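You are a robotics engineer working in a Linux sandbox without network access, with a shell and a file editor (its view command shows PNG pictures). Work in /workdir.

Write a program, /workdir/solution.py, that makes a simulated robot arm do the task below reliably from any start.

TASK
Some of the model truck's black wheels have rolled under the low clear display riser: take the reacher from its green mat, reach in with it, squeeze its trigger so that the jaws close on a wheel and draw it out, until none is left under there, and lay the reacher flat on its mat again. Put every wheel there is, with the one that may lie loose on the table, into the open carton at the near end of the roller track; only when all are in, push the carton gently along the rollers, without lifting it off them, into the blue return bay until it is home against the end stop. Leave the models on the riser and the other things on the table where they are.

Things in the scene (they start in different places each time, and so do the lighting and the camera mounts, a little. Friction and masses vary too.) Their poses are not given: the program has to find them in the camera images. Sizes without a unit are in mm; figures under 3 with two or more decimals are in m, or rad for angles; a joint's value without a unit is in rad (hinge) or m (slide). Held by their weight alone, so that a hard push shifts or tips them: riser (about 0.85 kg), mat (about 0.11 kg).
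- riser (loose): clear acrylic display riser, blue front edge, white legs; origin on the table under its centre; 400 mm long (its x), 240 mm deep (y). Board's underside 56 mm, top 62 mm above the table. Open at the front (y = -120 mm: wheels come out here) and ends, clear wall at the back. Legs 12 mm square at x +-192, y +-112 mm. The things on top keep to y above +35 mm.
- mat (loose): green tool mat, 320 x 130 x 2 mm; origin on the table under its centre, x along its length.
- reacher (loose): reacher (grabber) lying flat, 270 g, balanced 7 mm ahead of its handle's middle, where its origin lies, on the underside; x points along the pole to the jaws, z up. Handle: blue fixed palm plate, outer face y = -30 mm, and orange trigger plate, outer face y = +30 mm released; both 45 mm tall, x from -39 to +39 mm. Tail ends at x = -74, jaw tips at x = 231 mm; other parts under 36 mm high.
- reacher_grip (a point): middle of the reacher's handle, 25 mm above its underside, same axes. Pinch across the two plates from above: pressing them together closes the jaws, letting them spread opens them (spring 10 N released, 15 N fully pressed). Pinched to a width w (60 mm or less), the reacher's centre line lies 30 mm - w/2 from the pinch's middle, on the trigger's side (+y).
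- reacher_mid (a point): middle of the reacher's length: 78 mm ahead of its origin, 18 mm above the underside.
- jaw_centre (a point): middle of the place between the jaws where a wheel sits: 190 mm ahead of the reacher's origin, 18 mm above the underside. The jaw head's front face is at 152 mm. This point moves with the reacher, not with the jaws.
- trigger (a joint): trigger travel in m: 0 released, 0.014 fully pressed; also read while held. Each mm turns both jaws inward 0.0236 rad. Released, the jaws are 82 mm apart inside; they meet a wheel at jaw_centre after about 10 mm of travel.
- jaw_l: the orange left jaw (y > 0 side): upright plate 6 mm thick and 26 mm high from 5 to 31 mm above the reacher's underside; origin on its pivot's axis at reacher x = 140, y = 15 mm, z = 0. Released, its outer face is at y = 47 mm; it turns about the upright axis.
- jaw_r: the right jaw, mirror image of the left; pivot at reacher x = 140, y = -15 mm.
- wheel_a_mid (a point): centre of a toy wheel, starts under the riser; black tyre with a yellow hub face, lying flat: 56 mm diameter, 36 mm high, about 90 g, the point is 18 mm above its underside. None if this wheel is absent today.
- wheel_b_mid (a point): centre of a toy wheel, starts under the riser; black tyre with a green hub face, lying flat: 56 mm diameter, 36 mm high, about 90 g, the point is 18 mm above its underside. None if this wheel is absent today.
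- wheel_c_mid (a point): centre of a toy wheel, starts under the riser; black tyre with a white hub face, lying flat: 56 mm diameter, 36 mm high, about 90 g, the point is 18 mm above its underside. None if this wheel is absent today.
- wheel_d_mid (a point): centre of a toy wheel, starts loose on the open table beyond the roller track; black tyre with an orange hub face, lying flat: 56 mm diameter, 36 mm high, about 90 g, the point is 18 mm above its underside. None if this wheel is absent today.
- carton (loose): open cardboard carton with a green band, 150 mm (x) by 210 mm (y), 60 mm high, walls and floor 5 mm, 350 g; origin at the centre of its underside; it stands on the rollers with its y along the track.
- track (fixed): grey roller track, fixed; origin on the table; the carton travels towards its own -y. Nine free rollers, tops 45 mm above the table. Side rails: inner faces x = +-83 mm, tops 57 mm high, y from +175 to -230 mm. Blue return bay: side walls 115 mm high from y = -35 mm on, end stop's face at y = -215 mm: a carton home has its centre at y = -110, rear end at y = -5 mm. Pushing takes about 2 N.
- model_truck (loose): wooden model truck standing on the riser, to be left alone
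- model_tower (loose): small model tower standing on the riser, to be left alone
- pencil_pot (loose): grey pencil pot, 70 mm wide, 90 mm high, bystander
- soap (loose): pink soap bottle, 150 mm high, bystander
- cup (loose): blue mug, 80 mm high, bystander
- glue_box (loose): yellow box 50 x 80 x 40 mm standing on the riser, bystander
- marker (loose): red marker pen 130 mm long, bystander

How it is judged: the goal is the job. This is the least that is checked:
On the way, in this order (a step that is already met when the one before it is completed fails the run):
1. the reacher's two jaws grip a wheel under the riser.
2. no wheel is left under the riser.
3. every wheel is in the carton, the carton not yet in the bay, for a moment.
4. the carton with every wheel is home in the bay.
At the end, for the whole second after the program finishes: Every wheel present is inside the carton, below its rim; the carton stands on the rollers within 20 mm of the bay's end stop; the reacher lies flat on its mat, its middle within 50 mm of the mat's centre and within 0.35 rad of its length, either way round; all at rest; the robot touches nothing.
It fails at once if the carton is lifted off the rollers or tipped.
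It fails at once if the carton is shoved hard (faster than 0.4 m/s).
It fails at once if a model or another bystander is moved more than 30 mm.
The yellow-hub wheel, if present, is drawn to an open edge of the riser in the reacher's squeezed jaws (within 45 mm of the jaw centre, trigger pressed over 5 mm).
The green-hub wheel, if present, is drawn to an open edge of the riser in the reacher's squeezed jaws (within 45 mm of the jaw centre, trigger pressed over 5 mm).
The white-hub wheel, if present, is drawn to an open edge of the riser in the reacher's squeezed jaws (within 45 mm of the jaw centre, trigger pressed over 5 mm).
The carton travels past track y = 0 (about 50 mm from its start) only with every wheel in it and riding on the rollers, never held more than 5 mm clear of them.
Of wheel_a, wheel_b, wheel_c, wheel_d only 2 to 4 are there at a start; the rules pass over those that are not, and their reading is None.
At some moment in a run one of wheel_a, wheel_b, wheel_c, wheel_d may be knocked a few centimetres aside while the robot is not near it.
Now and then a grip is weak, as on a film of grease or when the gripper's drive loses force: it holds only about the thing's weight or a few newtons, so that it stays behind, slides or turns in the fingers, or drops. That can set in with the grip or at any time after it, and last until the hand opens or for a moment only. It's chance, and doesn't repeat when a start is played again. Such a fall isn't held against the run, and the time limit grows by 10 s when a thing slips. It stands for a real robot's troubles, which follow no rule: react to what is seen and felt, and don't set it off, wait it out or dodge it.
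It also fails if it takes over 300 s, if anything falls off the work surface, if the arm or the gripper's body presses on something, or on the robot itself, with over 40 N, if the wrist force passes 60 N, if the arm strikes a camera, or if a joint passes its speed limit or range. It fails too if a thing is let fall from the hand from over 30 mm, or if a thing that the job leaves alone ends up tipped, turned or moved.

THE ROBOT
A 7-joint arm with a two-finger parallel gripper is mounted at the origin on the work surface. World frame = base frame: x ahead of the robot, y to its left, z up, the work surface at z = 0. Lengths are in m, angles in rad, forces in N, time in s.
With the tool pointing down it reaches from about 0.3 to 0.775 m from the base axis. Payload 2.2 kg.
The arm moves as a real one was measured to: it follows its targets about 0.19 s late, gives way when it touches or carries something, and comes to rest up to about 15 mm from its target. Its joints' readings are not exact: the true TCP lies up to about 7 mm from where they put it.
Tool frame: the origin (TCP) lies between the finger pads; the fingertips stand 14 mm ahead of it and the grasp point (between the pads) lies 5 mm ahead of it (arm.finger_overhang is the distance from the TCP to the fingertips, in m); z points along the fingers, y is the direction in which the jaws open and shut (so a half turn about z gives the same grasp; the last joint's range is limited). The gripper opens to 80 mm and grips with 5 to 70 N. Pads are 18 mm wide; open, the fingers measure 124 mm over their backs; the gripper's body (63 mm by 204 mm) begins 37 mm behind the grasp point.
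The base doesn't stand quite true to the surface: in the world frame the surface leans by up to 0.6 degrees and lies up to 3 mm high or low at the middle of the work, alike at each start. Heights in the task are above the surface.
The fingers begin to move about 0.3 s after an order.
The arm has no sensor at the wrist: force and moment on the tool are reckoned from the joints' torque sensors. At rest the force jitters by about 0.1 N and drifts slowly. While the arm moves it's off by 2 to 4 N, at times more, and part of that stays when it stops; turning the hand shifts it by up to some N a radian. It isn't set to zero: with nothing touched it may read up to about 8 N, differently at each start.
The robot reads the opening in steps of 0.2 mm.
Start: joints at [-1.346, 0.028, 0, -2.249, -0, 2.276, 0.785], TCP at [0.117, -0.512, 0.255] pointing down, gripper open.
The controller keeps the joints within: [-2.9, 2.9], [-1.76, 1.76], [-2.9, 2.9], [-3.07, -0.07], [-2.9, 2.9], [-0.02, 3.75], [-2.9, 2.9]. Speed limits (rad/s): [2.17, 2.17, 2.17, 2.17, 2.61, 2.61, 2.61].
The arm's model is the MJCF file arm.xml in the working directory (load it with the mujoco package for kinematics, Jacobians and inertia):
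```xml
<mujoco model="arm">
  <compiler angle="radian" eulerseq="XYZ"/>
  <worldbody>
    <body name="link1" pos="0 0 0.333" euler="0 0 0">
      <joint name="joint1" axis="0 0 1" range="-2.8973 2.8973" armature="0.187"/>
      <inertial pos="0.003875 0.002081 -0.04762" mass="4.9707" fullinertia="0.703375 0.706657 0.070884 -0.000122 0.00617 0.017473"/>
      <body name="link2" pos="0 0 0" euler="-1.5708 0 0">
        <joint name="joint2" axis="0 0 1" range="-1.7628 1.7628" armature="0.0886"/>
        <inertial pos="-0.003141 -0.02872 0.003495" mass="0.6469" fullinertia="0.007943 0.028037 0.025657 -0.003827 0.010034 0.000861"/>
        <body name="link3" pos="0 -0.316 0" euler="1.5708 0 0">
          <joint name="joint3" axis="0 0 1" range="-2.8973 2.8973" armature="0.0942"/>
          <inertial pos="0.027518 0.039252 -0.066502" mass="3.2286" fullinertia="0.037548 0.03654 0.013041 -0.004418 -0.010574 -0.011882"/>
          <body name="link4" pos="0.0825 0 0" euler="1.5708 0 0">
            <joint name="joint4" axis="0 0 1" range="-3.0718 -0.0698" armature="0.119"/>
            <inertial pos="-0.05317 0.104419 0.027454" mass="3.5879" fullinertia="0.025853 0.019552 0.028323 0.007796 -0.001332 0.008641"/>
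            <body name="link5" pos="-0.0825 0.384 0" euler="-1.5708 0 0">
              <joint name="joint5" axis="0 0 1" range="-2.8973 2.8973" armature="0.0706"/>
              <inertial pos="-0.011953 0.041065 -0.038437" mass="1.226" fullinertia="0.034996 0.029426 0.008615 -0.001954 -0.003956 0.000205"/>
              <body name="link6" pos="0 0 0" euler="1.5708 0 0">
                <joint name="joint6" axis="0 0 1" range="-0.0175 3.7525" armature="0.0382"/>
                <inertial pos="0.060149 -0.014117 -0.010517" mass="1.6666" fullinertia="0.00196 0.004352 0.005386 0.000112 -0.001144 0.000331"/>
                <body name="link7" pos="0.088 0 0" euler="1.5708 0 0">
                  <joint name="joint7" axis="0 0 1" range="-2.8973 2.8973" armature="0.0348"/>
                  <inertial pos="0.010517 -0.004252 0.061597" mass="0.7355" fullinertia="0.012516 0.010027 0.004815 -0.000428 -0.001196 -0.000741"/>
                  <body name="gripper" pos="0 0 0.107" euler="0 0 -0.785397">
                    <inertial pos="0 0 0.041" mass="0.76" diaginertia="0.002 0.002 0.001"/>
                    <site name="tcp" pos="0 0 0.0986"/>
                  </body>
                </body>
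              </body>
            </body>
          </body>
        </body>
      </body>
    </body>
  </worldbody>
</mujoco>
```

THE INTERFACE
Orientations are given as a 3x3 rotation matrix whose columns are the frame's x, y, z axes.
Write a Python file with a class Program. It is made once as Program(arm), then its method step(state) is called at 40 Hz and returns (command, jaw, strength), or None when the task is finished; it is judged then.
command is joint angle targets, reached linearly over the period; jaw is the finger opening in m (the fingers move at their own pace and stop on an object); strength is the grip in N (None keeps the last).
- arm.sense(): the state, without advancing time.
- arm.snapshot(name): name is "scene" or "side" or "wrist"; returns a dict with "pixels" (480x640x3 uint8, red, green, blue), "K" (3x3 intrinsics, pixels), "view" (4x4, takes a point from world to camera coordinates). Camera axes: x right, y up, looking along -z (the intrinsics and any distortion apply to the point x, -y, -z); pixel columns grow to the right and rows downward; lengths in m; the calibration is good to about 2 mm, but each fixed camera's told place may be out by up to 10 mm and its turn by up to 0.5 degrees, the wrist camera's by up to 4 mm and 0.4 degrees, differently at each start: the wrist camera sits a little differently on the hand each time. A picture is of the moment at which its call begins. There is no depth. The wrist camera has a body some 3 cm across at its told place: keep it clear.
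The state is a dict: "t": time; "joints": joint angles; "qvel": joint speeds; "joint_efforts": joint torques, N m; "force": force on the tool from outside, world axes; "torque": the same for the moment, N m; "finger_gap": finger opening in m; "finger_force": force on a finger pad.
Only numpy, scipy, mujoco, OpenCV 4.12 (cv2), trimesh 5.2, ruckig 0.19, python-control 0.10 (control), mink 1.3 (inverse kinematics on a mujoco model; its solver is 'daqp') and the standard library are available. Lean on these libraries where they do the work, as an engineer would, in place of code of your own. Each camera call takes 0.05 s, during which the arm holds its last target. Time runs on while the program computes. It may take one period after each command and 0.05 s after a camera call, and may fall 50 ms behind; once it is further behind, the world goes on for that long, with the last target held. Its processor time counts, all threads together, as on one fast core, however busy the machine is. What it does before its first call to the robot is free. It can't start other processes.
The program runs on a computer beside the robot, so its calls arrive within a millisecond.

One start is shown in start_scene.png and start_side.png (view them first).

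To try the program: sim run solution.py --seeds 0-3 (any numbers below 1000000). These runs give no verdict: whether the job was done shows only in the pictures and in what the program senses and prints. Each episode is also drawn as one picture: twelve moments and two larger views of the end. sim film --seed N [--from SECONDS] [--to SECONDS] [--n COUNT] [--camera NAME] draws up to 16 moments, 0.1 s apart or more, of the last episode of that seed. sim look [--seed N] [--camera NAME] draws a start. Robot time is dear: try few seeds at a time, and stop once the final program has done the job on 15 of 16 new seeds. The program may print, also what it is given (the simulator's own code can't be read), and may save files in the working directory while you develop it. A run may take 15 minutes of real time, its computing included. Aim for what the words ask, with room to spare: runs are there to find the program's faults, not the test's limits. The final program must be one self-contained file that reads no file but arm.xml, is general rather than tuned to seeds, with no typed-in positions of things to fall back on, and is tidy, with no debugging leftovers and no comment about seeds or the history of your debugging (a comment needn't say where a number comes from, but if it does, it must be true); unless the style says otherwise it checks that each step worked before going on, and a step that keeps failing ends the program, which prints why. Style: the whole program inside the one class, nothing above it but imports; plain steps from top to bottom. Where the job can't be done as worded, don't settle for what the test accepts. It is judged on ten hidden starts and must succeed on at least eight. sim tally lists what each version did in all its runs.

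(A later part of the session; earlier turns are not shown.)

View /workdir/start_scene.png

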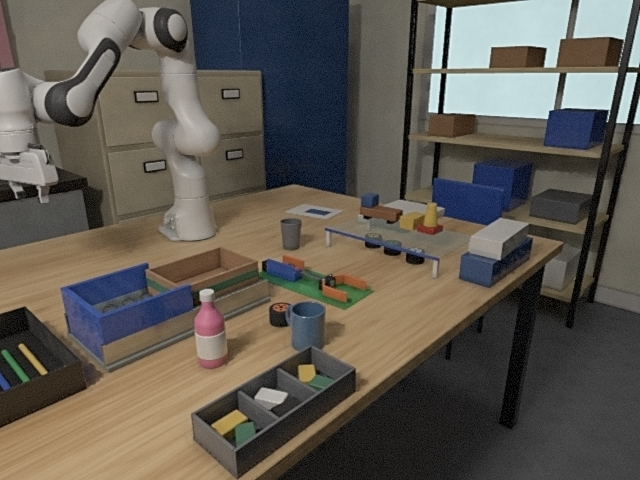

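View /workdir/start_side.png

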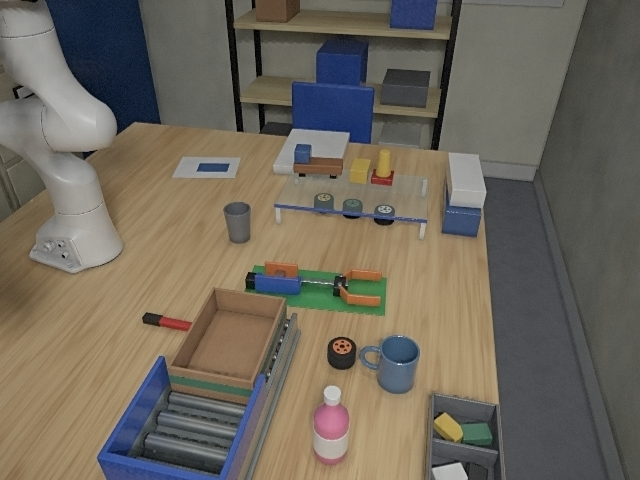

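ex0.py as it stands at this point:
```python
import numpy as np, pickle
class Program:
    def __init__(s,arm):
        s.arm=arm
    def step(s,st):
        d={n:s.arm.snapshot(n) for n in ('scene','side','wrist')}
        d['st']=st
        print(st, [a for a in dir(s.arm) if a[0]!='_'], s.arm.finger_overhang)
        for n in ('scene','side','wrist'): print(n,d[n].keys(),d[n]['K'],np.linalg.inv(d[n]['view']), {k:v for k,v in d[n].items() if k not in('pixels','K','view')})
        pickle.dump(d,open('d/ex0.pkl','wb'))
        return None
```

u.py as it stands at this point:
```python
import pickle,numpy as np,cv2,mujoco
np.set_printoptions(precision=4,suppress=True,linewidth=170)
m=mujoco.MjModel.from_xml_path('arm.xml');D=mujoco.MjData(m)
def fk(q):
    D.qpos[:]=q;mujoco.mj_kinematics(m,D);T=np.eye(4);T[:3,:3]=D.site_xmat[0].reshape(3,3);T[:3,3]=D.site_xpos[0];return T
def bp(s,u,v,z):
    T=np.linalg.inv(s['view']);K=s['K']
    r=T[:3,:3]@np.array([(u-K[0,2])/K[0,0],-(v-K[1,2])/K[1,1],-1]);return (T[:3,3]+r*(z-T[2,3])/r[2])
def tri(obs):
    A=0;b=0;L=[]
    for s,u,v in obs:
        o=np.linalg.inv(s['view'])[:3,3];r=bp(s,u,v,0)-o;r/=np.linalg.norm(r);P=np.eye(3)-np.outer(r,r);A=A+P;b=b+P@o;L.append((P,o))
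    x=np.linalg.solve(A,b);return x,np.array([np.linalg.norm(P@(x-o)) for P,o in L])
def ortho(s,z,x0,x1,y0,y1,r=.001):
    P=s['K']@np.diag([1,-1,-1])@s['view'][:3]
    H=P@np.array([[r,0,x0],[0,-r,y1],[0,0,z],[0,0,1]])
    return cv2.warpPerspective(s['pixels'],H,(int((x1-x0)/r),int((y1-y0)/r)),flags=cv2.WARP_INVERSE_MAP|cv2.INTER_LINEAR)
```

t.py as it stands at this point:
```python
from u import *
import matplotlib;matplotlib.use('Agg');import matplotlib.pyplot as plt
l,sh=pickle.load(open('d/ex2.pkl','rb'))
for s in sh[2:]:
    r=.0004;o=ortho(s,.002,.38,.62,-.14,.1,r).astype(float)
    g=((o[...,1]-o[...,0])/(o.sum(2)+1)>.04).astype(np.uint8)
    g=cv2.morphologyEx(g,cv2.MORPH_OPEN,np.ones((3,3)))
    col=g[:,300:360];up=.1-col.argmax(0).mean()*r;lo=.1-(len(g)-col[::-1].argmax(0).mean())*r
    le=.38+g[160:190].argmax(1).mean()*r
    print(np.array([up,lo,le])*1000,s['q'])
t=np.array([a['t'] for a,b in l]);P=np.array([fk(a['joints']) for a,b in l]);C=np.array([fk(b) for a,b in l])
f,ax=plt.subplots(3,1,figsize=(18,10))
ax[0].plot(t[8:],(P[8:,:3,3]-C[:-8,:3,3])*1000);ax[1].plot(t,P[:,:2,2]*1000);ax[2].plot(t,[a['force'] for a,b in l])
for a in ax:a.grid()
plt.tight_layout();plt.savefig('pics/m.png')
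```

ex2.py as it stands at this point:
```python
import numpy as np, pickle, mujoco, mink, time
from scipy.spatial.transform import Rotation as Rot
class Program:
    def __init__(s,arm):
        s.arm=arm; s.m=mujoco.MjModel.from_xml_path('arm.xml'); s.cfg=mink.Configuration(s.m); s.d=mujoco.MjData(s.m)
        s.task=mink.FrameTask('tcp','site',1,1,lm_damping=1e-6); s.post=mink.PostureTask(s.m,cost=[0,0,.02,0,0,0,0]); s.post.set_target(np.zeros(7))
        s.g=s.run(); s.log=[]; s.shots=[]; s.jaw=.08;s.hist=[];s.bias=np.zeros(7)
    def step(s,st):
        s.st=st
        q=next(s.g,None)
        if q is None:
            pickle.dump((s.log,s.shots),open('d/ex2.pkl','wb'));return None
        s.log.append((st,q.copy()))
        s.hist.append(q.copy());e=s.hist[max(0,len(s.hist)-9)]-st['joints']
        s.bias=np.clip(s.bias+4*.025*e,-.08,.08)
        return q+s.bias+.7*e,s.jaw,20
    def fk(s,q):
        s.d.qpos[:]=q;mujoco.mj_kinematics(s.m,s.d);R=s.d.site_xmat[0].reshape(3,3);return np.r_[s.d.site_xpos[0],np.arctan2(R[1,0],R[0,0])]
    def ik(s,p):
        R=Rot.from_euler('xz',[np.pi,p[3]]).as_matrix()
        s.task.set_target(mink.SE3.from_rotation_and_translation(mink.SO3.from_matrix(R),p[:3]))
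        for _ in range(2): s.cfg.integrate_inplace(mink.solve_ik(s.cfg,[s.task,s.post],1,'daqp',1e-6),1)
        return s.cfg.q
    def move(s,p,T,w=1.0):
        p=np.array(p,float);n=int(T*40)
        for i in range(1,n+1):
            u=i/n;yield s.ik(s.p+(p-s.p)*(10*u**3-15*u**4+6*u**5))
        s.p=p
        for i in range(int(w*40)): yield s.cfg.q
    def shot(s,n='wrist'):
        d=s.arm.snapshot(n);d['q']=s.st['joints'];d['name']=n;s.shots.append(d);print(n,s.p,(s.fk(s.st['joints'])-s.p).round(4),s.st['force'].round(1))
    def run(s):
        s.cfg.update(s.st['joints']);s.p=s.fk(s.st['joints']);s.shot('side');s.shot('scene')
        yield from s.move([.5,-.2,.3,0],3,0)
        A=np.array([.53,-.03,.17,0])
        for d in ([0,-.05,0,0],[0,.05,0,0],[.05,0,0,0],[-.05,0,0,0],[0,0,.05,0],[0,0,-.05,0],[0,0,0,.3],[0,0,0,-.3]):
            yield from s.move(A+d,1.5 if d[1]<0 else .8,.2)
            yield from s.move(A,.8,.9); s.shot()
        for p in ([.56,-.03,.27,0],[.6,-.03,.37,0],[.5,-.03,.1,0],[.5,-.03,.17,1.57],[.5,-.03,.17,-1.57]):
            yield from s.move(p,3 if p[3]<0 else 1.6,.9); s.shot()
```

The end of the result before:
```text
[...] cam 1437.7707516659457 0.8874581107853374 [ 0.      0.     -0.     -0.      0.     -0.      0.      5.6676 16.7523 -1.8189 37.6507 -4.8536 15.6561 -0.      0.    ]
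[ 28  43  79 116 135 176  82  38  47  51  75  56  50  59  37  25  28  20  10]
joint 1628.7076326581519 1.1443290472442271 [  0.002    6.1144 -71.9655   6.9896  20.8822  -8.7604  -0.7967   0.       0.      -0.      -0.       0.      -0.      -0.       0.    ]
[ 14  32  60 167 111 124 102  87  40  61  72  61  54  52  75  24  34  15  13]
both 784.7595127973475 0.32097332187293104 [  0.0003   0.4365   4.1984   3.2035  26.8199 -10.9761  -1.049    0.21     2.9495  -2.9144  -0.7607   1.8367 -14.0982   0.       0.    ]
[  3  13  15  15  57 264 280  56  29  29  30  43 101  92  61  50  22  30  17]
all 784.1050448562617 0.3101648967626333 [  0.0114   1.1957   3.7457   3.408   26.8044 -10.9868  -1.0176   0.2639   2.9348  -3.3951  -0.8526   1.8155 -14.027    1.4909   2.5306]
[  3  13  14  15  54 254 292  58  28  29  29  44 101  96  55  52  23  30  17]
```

```bash
cd /workdir; cat > ex0.py <<'E'
import numpy as np, pickle, zlib
class Program:
    def __init__(s,arm):
        s.arm=arm
    def step(s,st):
        d={n:s.arm.snapshot(n) for n in ('scene','side','wrist')}
        n='d/st_%08x.pkl'%zlib.crc32(d['side']['K'].tobytes()+d['side']['view'].tobytes());print(n)
        pickle.dump(d,open(n,'wb'))
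E
sim run ex0.py --seeds 0-11 | grep -E "d/st" | tr -d ' ' > d/list; cat d/list
cat > t.py <<'E'
from u import *
ims=[]
for f in open('d/list').read().split():
    d=pickle.load(open(f,'rb'));ims.append(ortho(d['side'],.03,.15,.95,-.65,.5,.0025)[...,::-1].copy())
    for x in np.arange(.2,.9,.1): cv2.line(ims[-1],(int((x-.15)/.0025),0),(int((x-.15)/.0025),8),(255,255,255))
    for y in np.arange(-.6,.5,.1): cv2.line(ims[-1],(0,int((.5-y)/.0025)),(8,int((.5-y)/.0025)),(255,255,255))
cv2.imwrite('pics/m.png',np.vstack([np.hstack(ims[:6]),np.hstack(ims[6:])]))
ims=[cv2.resize(pickle.load(open(f,'rb'))['scene']['pixels'][150:330,260:500,::-1],None,fx=2,fy=2) for f in open('d/list').read().split()]
cv2.imwrite('pics/m2.png',np.vstack([np.hstack(ims[i:i+4]) for i in (0,4,8)]))
E
python t.py
```

View /workdir/pics/m.png

View /workdir/pics/m2.png

```text
d/st_f1fec16d.pkl
d/st_4dd6cbad.pkl
d/st_eb7fc5ce.pkl
d/st_317b2f29.pkl
d/st_2d978e7e.pkl
d/st_5fd8b9fc.pkl
d/st_6796c240.pkl
d/st_2d96bbcd.pkl
d/st_a643a7e7.pkl
d/st_ba7e4c07.pkl
d/st_384192dd.pkl
d/st_d83fed3b.pkl
```

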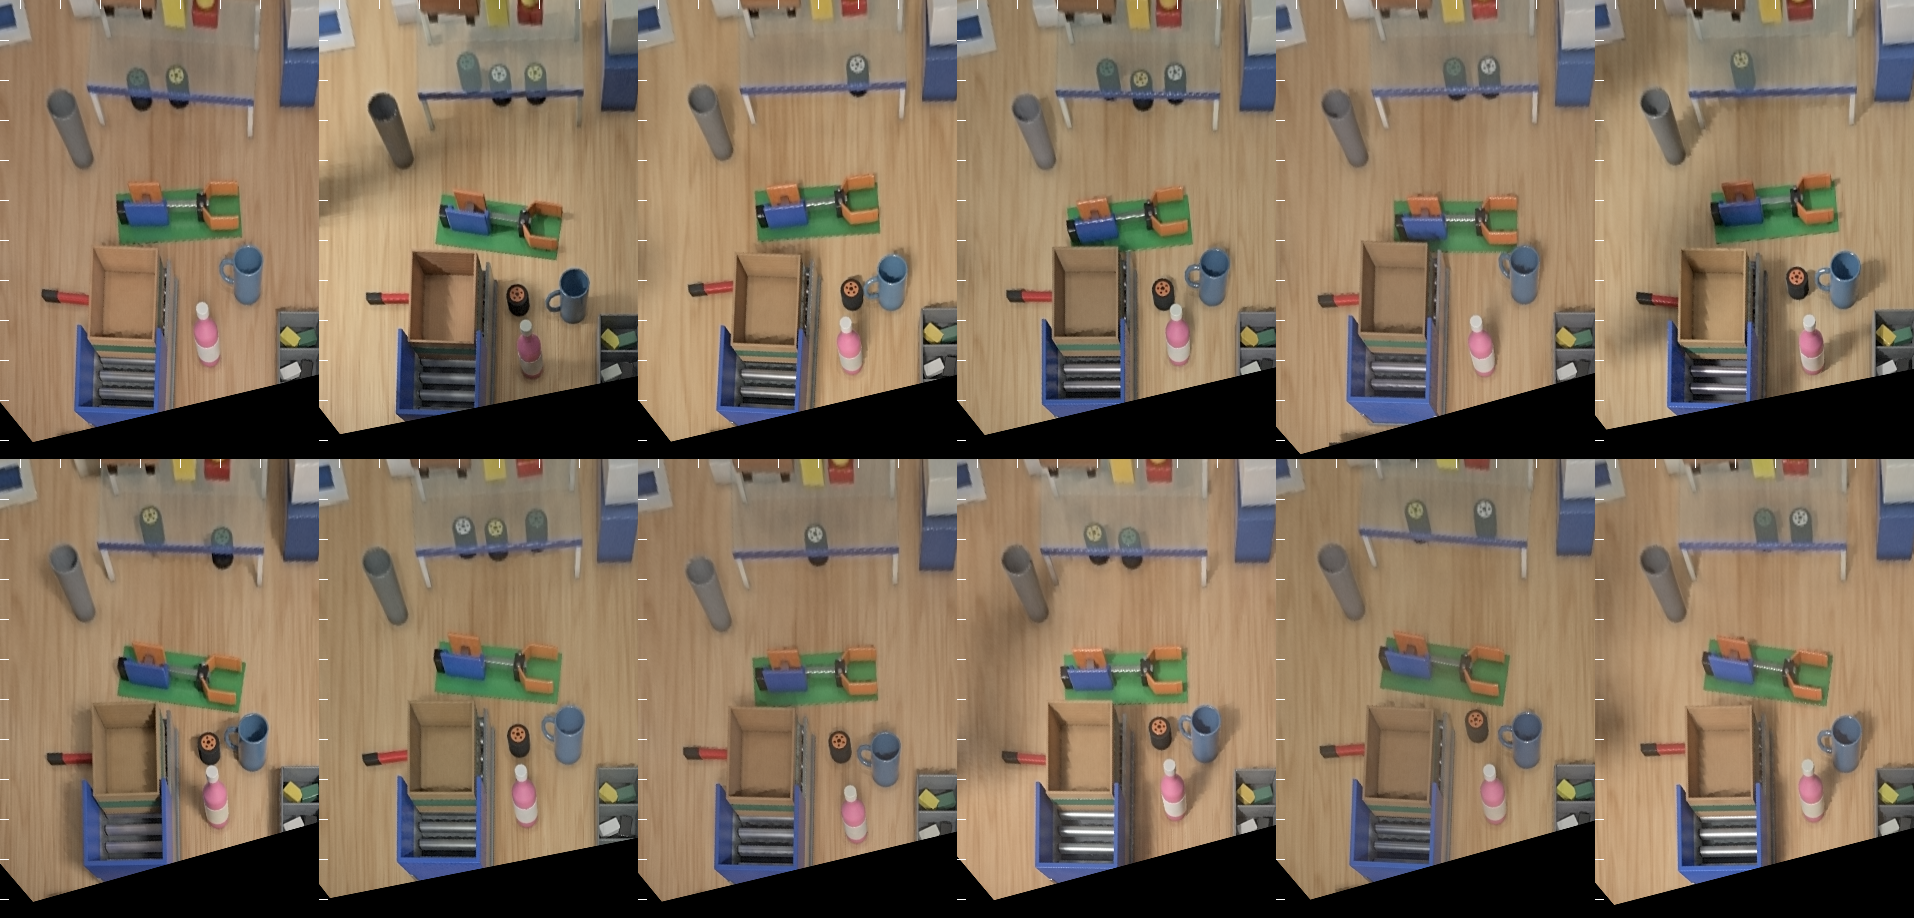

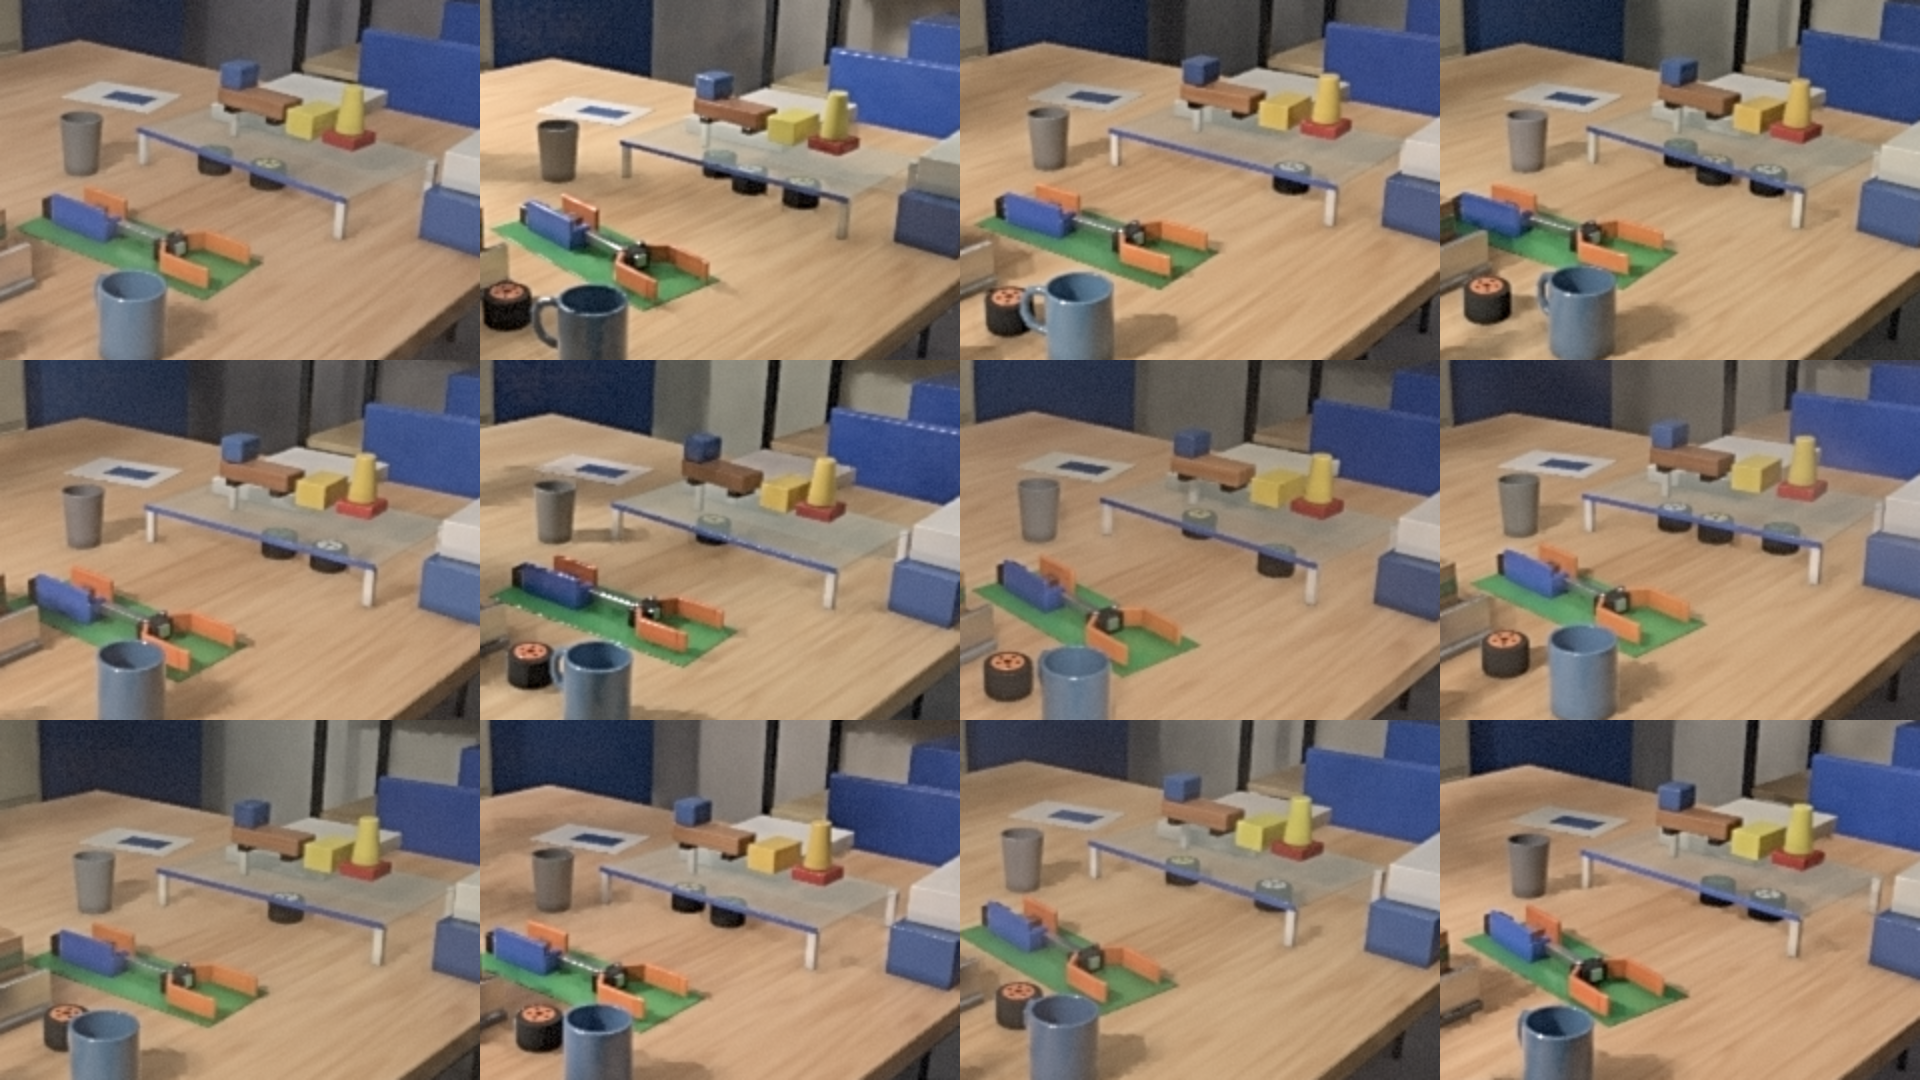

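```bash
cd /workdir; cat > ex3.py <<'E'
import numpy as np, pickle, mujoco, mink, zlib
from scipy.spatial.transform import Rotation as Rot
exec(open('ex2.py').read().split("    def run(s)")[0].replace("open('d/ex2.pkl','wb')","open(s.name,'wb')").replace("print(n,s.p,","(n,s.p,"))
def run(s):
    s.cfg.update(s.st['joints']);s.p=s.fk(s.st['joints']);s.shot('side');s.shot('scene')
    d=s.shots[0];s.name='d/sv_%08x.pkl'%zlib.crc32(d['K'].tobytes()+d['view'].tobytes());print(s.name)
    for p,T in [([.5,-.38,.40,0],2.5),([.62,-.24,.36,1.57],2),([.6,0,.36,1.57],1.5),([.6,.27,.36,1.57],1.5),([.62,.2,.26,0],2),([.62,-.03,.32,0],1.5),([.5,-.03,.14,0],1.5),([.56,-.03,.22,-1.1],1.6),([.62,-.25,.28,0],1.7),([.6,-.24,.19,0],1),([.45,-.3,.26,0],1.2),([.45,-.03,.18,0],1.5)]:
        yield from s.move(p,T,.5); s.shot()
        if p[1]==.27: s.shot('scene')
Program.run=run
E
sim run ex3.py --seeds 2-3; sim run ex3.py --seeds 5;  python -c "
import pickle,cv2,numpy as np
for k,f in enumerate(['eb7fc5ce','317b2f29']):
  l,sh=pickle.load(open(f'd/sv_{f}.pkl','rb'))
  im=[cv2.resize(s['pixels'][...,::-1],None,fx=.75,fy=.75,interpolation=cv2.INTER_AREA) for s in sh if s['name']=='wrist']
  cv2.imwrite(f'pics/m{k}.png',np.vstack([np.hstack(im[i:i+4]) for i in (0,4,8)]))"
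```

View /workdir/pics/m0.png

View /workdir/pics/m1.png

```text
seed 2: ran (27.55 s)
  peaks (forces smoothed over 0.04 s; joint_speed as a share of its limit): {'wrist_N': 1.82, 'joint_speed': 0.6}
  printed:
    d/sv_eb7fc5ce.pkl
seed 3: ran (27.55 s)
  peaks (forces smoothed over 0.04 s; joint_speed as a share of its limit): {'wrist_N': 1.78, 'joint_speed': 0.6}
  printed:
    d/sv_317b2f29.pkl
seed 2 drawn, picture: /workdir/pics/film_17_2.png
seed 3 drawn, picture: /workdir/pics/film_17_3.png
2 run
seed 5: ran (27.55 s)
  peaks (forces smoothed over 0.04 s; joint_speed as a share of its limit): {'wrist_N': 1.82, 'joint_speed': 0.6}
  printed:
    d/sv_5fd8b9fc.pkl
seed 5 drawn, picture: /workdir/pics/film_18_5.png
1 run
```

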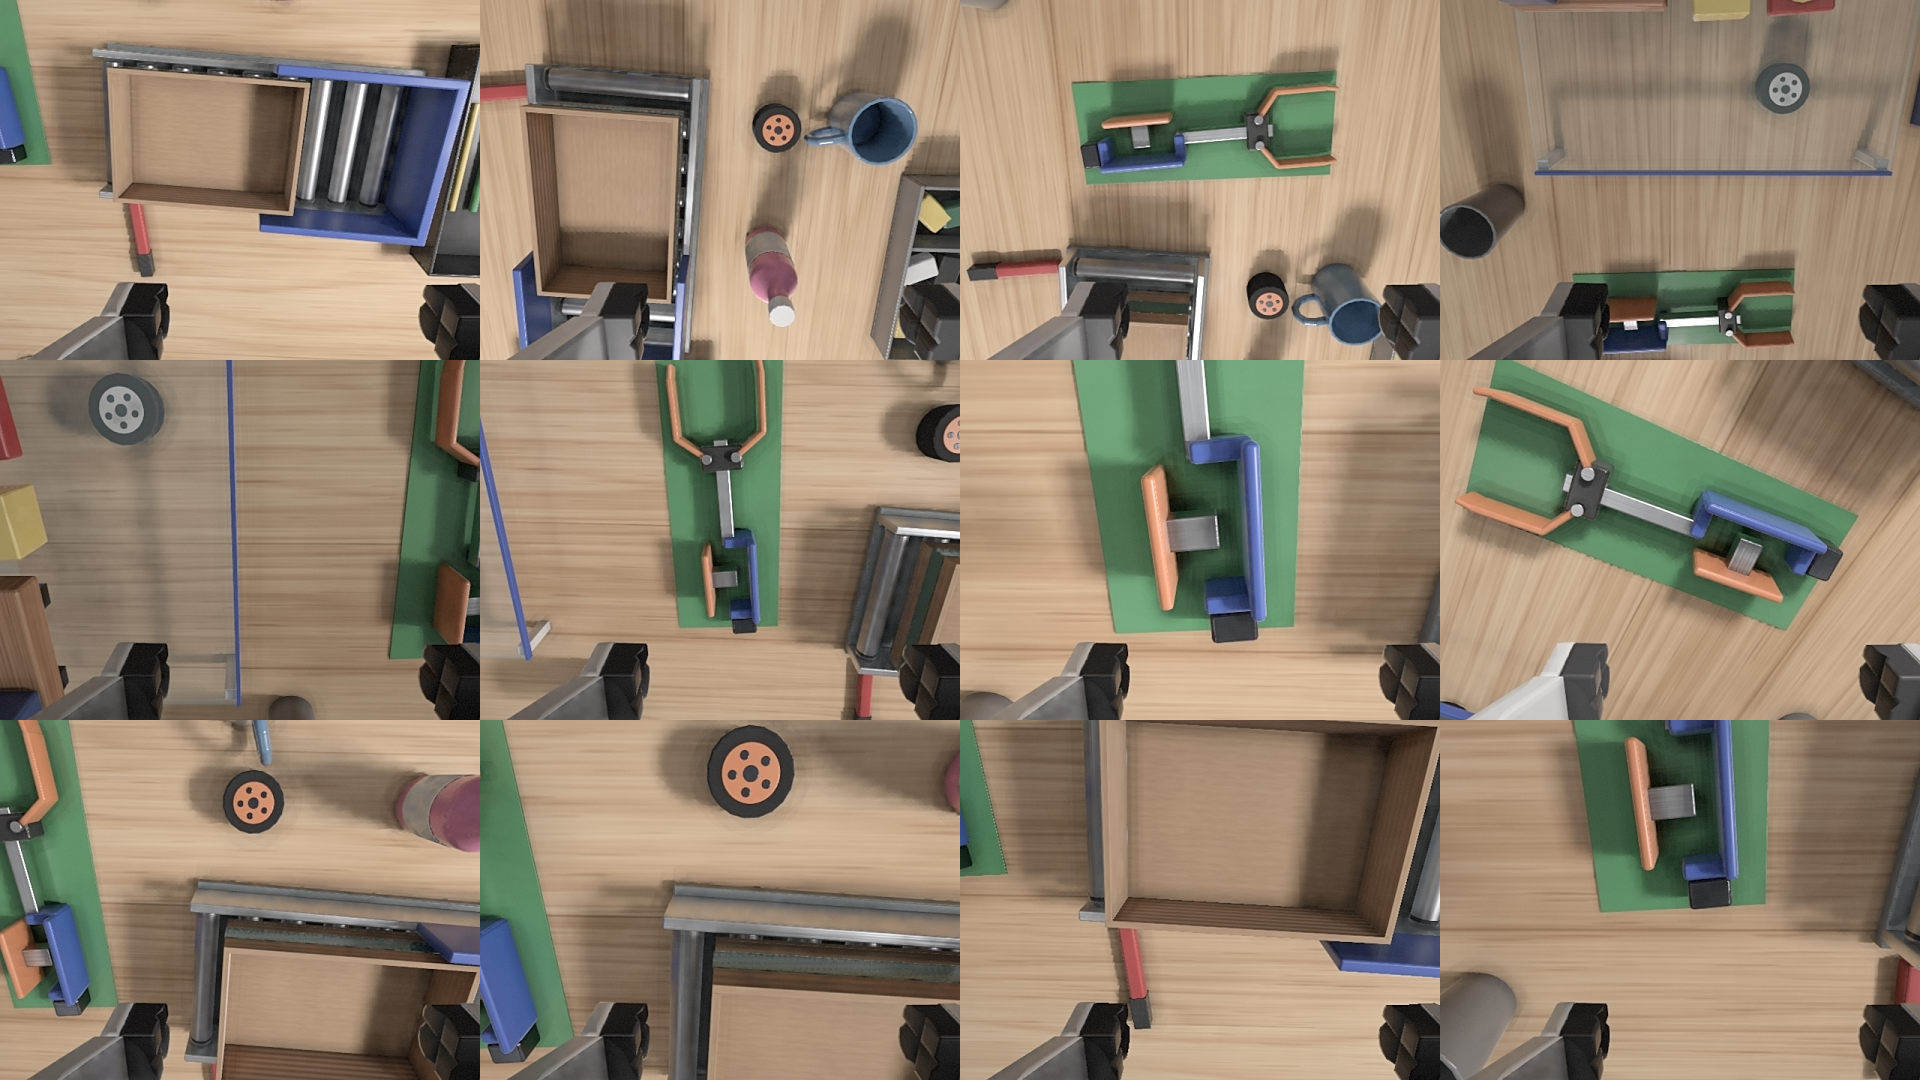

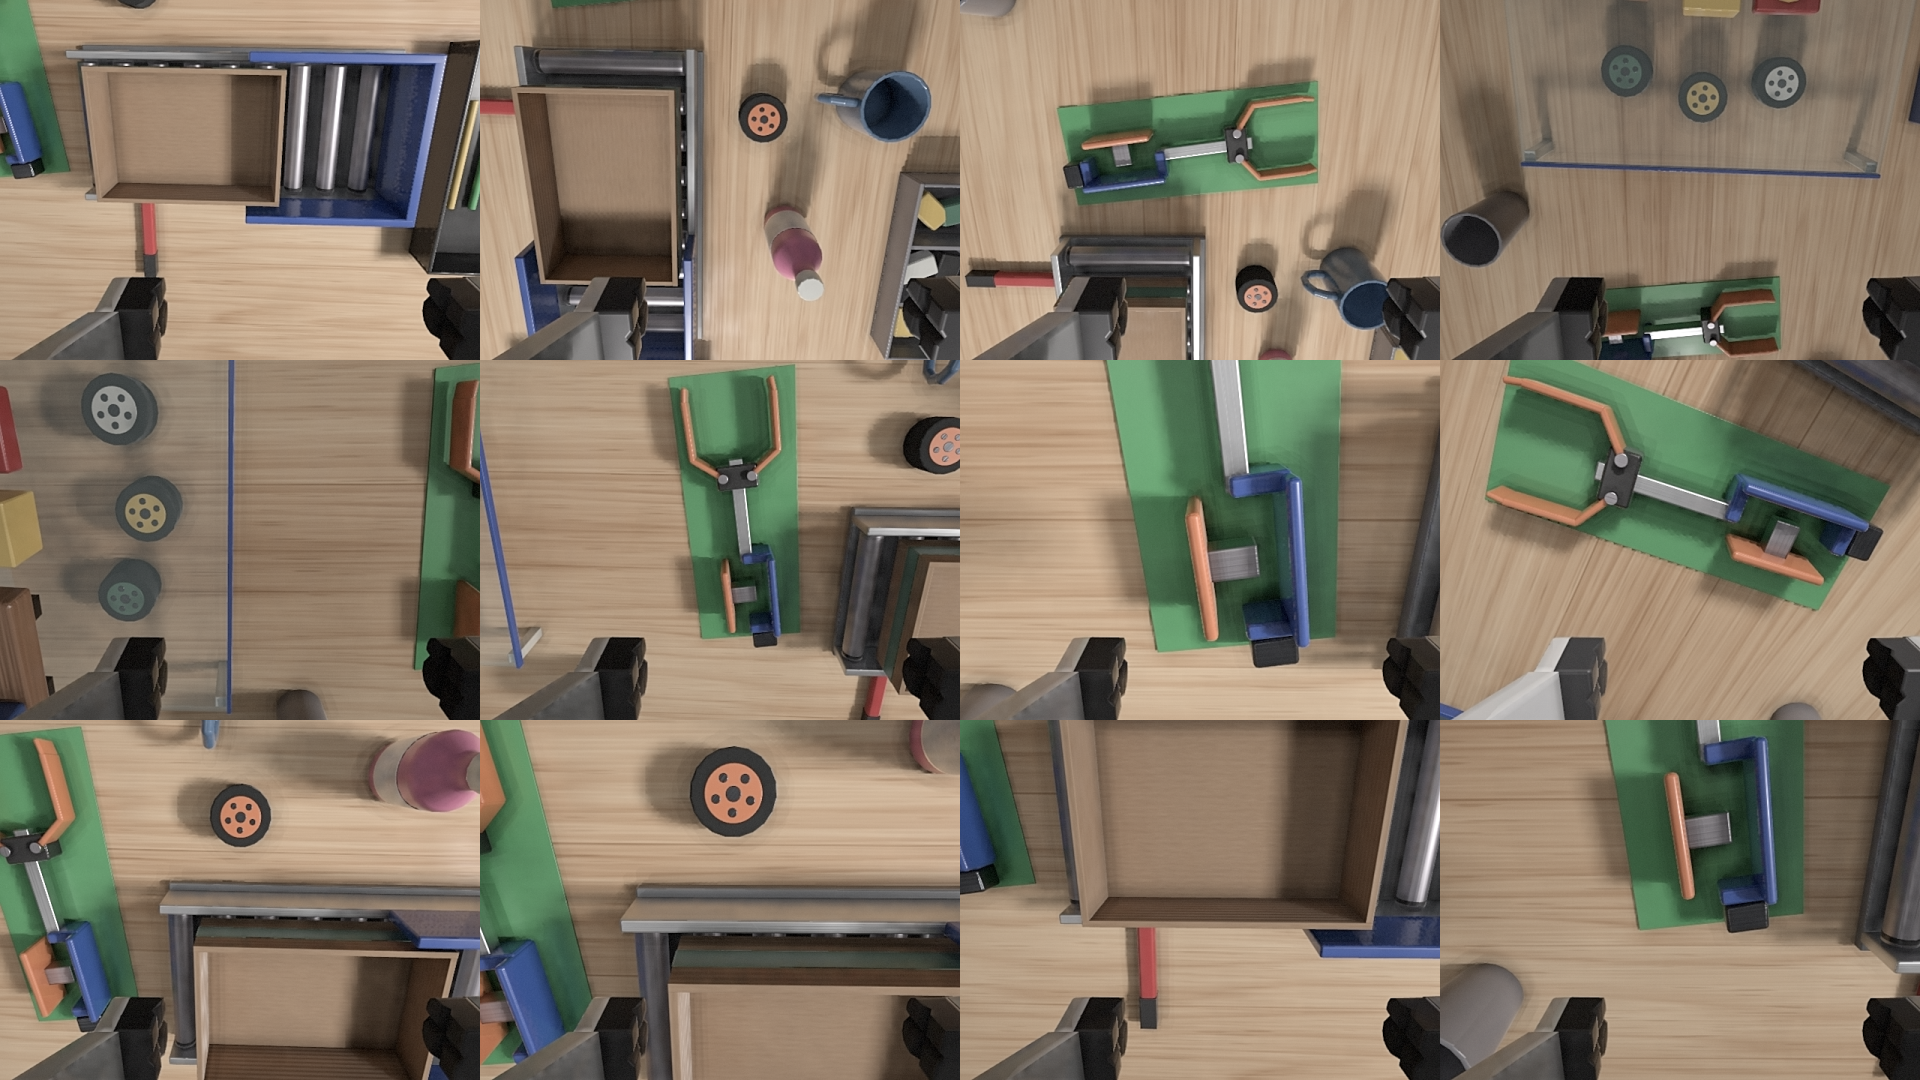

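```bash
cd /workdir; cat > ba2.py <<'E'
from u import *
import time,itertools
from scipy.optimize import least_squares
from scipy.spatial.transform import Rotation as Rot
cv2.setNumThreads(1)
def calib(w,show=True):
    t0=time.process_time()
    K=w[0]['K'];M=np.linalg.inv(fk(w[0]['q']))@np.linalg.inv(w[0]['view'])
    sift=cv2.SIFT_create(900,contrastThreshold=.01,edgeThreshold=8,enable_precise_upscale=True)
    F=[]
    for s in w:
        k,d=sift.detectAndCompute(cv2.cvtColor(s['pixels'][:365],cv2.COLOR_RGB2GRAY),None)
        x=(cv2.KeyPoint_convert(k)-K[:2,2])/K[0,0];r=np.c_[x[:,0],-x[:,1],-np.ones(len(x))];F.append((r/np.linalg.norm(r,axis=1,keepdims=True),d))
    rows=[]
    for i,j in itertools.combinations(range(len(w)),2):
        rows+=[(i,j,F[i][0][a.queryIdx],F[j][0][a.trainIdx]) for a,b in cv2.BFMatcher().knnMatch(F[i][1],F[j][1],k=2) if a.distance<.75*b.distance]
    I,J,A,B=map(np.array,zip(*rows))
    def cross(p):
        Mm=M.copy();Mm[:3,:3]=Rot.from_rotvec(p[9:12]).as_matrix()@M[:3,:3];Mm[:3,3]+=p[6:9]
        C=np.array([fk(s['q']+np.r_[0,p[:6]])@Mm for s in w])
        a=np.einsum('nij,nj->ni',C[I,:3,:3],A);b=np.einsum('nij,nj->ni',C[J,:3,:3],B)
        n=np.cross(a,b);nn=np.linalg.norm(n,axis=1);base=C[J,:3,3]-C[I,:3,3]
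        X=C[I,:3,3]+a*((np.cross(base,b)*n).sum(1)/nn**2)[:,None]
        return (n*base).sum(1)/nn,X[:,2]-p[12]-p[13]*(X[:,0]-.55)-p[14]*X[:,1],nn,X
    sig=np.array([.01]*3+[.02]*3+[.002]*3+[.004]*3+[.002,.006,.006]);p=np.zeros(15)
    d,h,nn,X=cross(p);ok=(abs(d)<.015)&(h>-.04)&(h<.15)&(nn>.1);I,J,A,B=I[ok],J[ok],A[ok],B[ok]
    flat=np.zeros(len(I),bool)
    for sc,tol in ((.002,.012),(.0006,.005),(.0003,.003),(.0003,0)):
        def res(p):
            d,h,nn,X=cross(p);r=np.r_[d,(h*nn)[flat]]/sc
            return np.r_[np.sign(r)*np.sqrt(np.log1p(r*r)),p/sig]
        r=least_squares(res,p,x_scale=sig,ftol=1e-4);p=r.x
        d,h,nn,X=cross(p);flat=(abs(h)<tol)&(abs(d)<2*sc)
    if show:print(len(I),(abs(d)<.0005).sum(),(abs(h)<.003).sum(),'med',round(np.median(abs(d))*1000,2),(p*1000).round(1),round(time.process_time()-t0,2))
    Mm=M.copy();Mm[:3,:3]=Rot.from_rotvec(p[9:12]).as_matrix()@M[:3,:3];Mm[:3,3]+=p[6:9]
    W=np.eye(4);W[:3,:3]=Rot.from_rotvec([p[14],-p[13],0]).as_matrix();W[2,3]=p[12]-.55*p[13]
    return p,lambda s:np.linalg.inv(np.linalg.inv(W)@fk(s['q']+np.r_[0,p[:6]])@Mm)
if __name__=='__main__':
  w=pickle.load(open('d/ex1.pkl','rb'))[1][2:12]+pickle.load(open('d/ex2.pkl','rb'))[1][9:];calib(w)
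  for f in ['eb7fc5ce','317b2f29','5fd8b9fc']:
    al=pickle.load(open(f'd/sv_{f}.pkl','rb'))[1];w=[s for s in al if s['name']=='wrist'];print(f)
    p,v=calib(w);calib(w[:9]);calib([w[i] for i in (0,1,2,3,5,6,7,8)]);calib(w[:8])
    for s in w:s['view']=v(s)
    pickle.dump(al,open(f'd/cal_{f}.pkl','wb'))
E
OMP_NUM_THREADS=1 python ba2.py
```

```text
1700 838 733 med 0.52 [  5.9   5.6   5.1  26.7 -11.6 -13.7   0.3   3.9  -0.2  -1.3   1.3  -1.7  -0.8  -1.    1.6] 3.84
eb7fc5ce
930 400 426 med 0.71 [  5.5   3.7   3.9  27.1 -11.  -18.3   2.2   1.3  -0.9   3.7  -1.1  -1.3  -1.4  -0.8   2.8] 2.16
533 243 223 med 0.56 [  8.2   2.5   4.4  27.7 -11.5 -18.6   2.1   1.6  -1.4   4.3  -1.2  -1.3  -1.6  -3.6   2.2] 1.41
439 200 176 med 0.57 [  8.5   0.6   4.2  27.9 -11.3 -18.7   2.2   1.6  -1.5   4.2  -1.4  -1.4  -1.6  -3.2   3. ] 1.32
402 188 173 med 0.55 [  3.3   2.6   2.5  26.9 -11.4 -17.6   2.2   1.7  -0.6   4.6  -1.4  -1.3  -0.7  -0.3   2.9] 1.18
317b2f29
726 318 273 med 0.65 [ 12.6   3.5   6.7  26.7 -11.1 -15.3  -1.5   1.   -1.6  -2.7   1.2  -0.8  -1.5  -2.5   1.3] 2.09
470 199 174 med 0.64 [  7.6   3.3   4.   27.8 -10.5 -16.6  -1.3   0.7  -0.7  -3.5   0.7  -0.8  -0.7   1.1   1.8] 1.6
384 166 135 med 0.65 [  3.4   2.2  -0.3  28.7  -8.9 -18.   -0.7   0.6  -0.6  -3.6  -0.2  -0.8  -0.8   3.6  -4.3] 1.19
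369 158 140 med 0.64 [  7.    4.1   3.4  27.9 -10.3 -16.6  -1.2   0.8  -0.6  -3.2   0.3  -0.8  -0.5   1.9   0.5] 1.61
5fd8b9fc
815 346 344 med 0.65 [  7.1   4.7   4.7  27.1 -11.  -19.9  -3.4   0.5  -2.1   0.7  -0.9  -0.7  -2.4  -0.1  -0.8] 2.39
486 216 184 med 0.61 [  3.8   1.9   2.   27.3 -10.7 -19.6  -3.2   0.5  -1.7   0.7  -1.9  -0.7  -1.7  -0.2   0.2] 1.49
416 180 151 med 0.64 [  2.2   1.2   0.9  27.4 -10.7 -19.8  -3.1   0.4  -1.3   0.5  -2.   -0.7  -1.4   0.9   2. ] 1.49
361 159 138 med 0.63 [  5.2   2.5   2.1  27.2 -10.9 -19.4  -3.2   0.6  -1.8   1.   -2.   -0.7  -1.8  -1.5  -1. ] 1.23
```

```bash
cd /workdir; cat > ba3.py <<'E'
from u import *
import itertools
from scipy.optimize import least_squares
from scipy.spatial.transform import Rotation as Rot
names=['eb7fc5ce','317b2f29','5fd8b9fc']
ALL=[pickle.load(open(f'd/sv_{f}.pkl','rb'))[1] for f in names]+[pickle.load(open('d/ex1.pkl','rb'))[1][:12]+pickle.load(open('d/ex2.pkl','rb'))[1][9:]]
sets=[[s for s in a if s['name']=='wrist'] for a in ALL]
w=sum(sets,[]);sid=np.concatenate([[k]*len(s) for k,s in enumerate(sets)])
M=np.linalg.inv(fk(w[0]['q']))@np.linalg.inv(w[0]['view'])
for s in sets: print((np.linalg.inv(fk(s[0]['q']))@np.linalg.inv(s[0]['view']))[:3].ravel(),s[0]['K'].ravel())
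Ms=[np.linalg.inv(fk(s[0]['q']))@np.linalg.inv(s[0]['view']) for s in sets]
sift=cv2.SIFT_create(2000,contrastThreshold=.01,edgeThreshold=8,enable_precise_upscale=True);F=[]
for s in w:
    K=s['K'];k,d=sift.detectAndCompute(cv2.cvtColor(s['pixels'][:365],cv2.COLOR_RGB2GRAY),None)
    x=(cv2.KeyPoint_convert(k)-K[:2,2])/K[0,0];r=np.c_[x[:,0],-x[:,1],-np.ones(len(x))];F.append((r/np.linalg.norm(r,axis=1,keepdims=True),d))
rows=[]
for i,j in itertools.combinations(range(len(w)),2):
    if sid[i]==sid[j]: rows+=[(i,j,F[i][0][a.queryIdx],F[j][0][a.trainIdx]) for a,b in cv2.BFMatcher().knnMatch(F[i][1],F[j][1],k=2) if a.distance<.72*b.distance]
I,J,A,B=map(np.array,zip(*rows))
def cams(p):
    Mm=[]
    for k in range(4):
        e=p[9+6*k:15+6*k];X=Ms[k].copy();X[:3,:3]=Rot.from_rotvec(e[3:]).as_matrix()@X[:3,:3];X[:3,3]+=e[:3];Mm.append(X)
    W=np.eye(4);W[:3,:3]=Rot.from_rotvec([-p[8],p[7],0]).as_matrix();W[2,3]=-p[6]
    return np.array([W@fk(s['q']+np.r_[0,p[:6]])@Mm[k] for s,k in zip(w,sid)])
def cross(p):
    C=cams(p)
    a=np.einsum('nij,nj->ni',C[I,:3,:3],A);b=np.einsum('nij,nj->ni',C[J,:3,:3],B)
    n=np.cross(a,b);nn=np.linalg.norm(n,axis=1);base=C[J,:3,3]-C[I,:3,3]
    X=C[I,:3,3]+a*((np.cross(base,b)*n).sum(1)/nn**2)[:,None]
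    return (n*base).sum(1)/nn,X[:,2],nn,X
sig=np.array([.01]*3+[.02]*3+[.005,.006,.006]+([.002]*3+[.004]*3)*4);p=np.zeros(33);p[:6]=[.005,.004,.004,.027,-.011,-.017]
d,h,nn,X=cross(p);ok=(abs(d)<.01)&(h>-.02)&(h<.15)&(nn>.1);I,J,A,B=I[ok],J[ok],A[ok],B[ok]
col=np.array([w[i]['pixels'][int(-a[1]/-a[2]*w[i]['K'][0,0]+w[i]['K'][1,2]),int(a[0]/-a[2]*w[i]['K'][0,0]+w[i]['K'][0,2])] for i,a in zip(I,A)]).astype(int)
wood=(col[:,0]>col[:,1]+12)&(col[:,1]>col[:,2]+10)
flat=np.zeros(len(I),bool)
for sc,tol in ((.002,.008),(.0006,.005),(.0003,.003),(.0003,.003),(.0003,.003)):
    def res(p):
        d,h,nn,X=cross(p);r=np.r_[d,(h*nn)[flat]]/sc
        return np.r_[np.sign(r)*np.sqrt(np.log1p(r*r)),p/sig]
    r=least_squares(res,p,x_scale=sig,ftol=1e-6);p=r.x
    d,h,nn,X=cross(p);flat=(abs(h)<tol)&(abs(d)<2*sc)&wood
print((p[:9]*1000).round(1),'\n',(p[9:].reshape(4,6)*1000).round(1),len(I),flat.sum(),np.median(abs(d[wood])))
print(np.sqrt(np.diag(np.linalg.inv(r.jac.T@r.jac)))[:9]*1000)
for s,c in zip(w,cams(p)): s['view']=np.linalg.inv(c)
for f,a in zip(names+['s1'],ALL): pickle.dump(a,open(f'd/cal_{f}.pkl','wb'))
w=sets[0]
def grid(o,r):
    o=o[...,::-1].copy()
    for k in range(0,900,int(round(.02/r))): cv2.line(o,(k,0),(k,999),(255,255,255));cv2.line(o,(0,k),(999,k),(255,255,255))
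    return o
a=grid(ortho(w[6],.047,.43,.59,-.1,.06,.00025),.00025);b=grid(ortho(w[2],.033,.60,.76,-.08,.08,.00025),.00025);c=grid(ortho(w[0],.115,.34,.66,-.62,-.3,.0005),.0005)
cv2.imwrite('pics/m.png',np.hstack([x[:639,:639] for x in(a,b,c)]))
E
OMP_NUM_THREADS=1 python ba3.py
```

View /workdir/pics/m.png

```text
[ 0.      0.9458  0.3247  0.0711  1.      0.0002 -0.0006 -0.0188 -0.0006  0.3247 -0.9458 -0.0791] [468.352    0.     317.9829   0.     468.352  236.2164   0.       0.       1.    ]
[ 0.0001  0.9458  0.3248  0.0711  1.      0.0001 -0.0006 -0.0188 -0.0006  0.3248 -0.9458 -0.079 ] [468.352    0.     317.9829   0.     468.352  236.2164   0.       0.       1.    ]
[-0.      0.9458  0.3247  0.0711  1.      0.0002 -0.0006 -0.0188 -0.0006  0.3247 -0.9458 -0.0791] [468.352    0.     317.9829   0.     468.352  236.2164   0.       0.       1.    ]
[ 0.      0.9458  0.3247  0.0711  1.      0.0002 -0.0006 -0.0188 -0.0006  0.3247 -0.9458 -0.0791] [468.352    0.     317.9829   0.     468.352  236.2164   0.       0.       1.    ]
[  7.4   4.    4.7  26.5 -11.3 -16.9  -1.7  -1.8   1.8] 
 [[ 2.   1.5 -0.3  4.2 -0.6 -2.1]
 [-1.4  1.3  1.3 -2.3  1.1  0.5]
 [-3.5  0.4 -2.1  0.8 -0.5 -2.9]
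 [ 0.4  4.2  0.7 -1.1  1.1  2. ]] 4528 1243 0.000564622643570409
[0.895  0.3249 0.4369 0.1015 0.1752 1.9756 0.7558 0.6282 0.3092]
```

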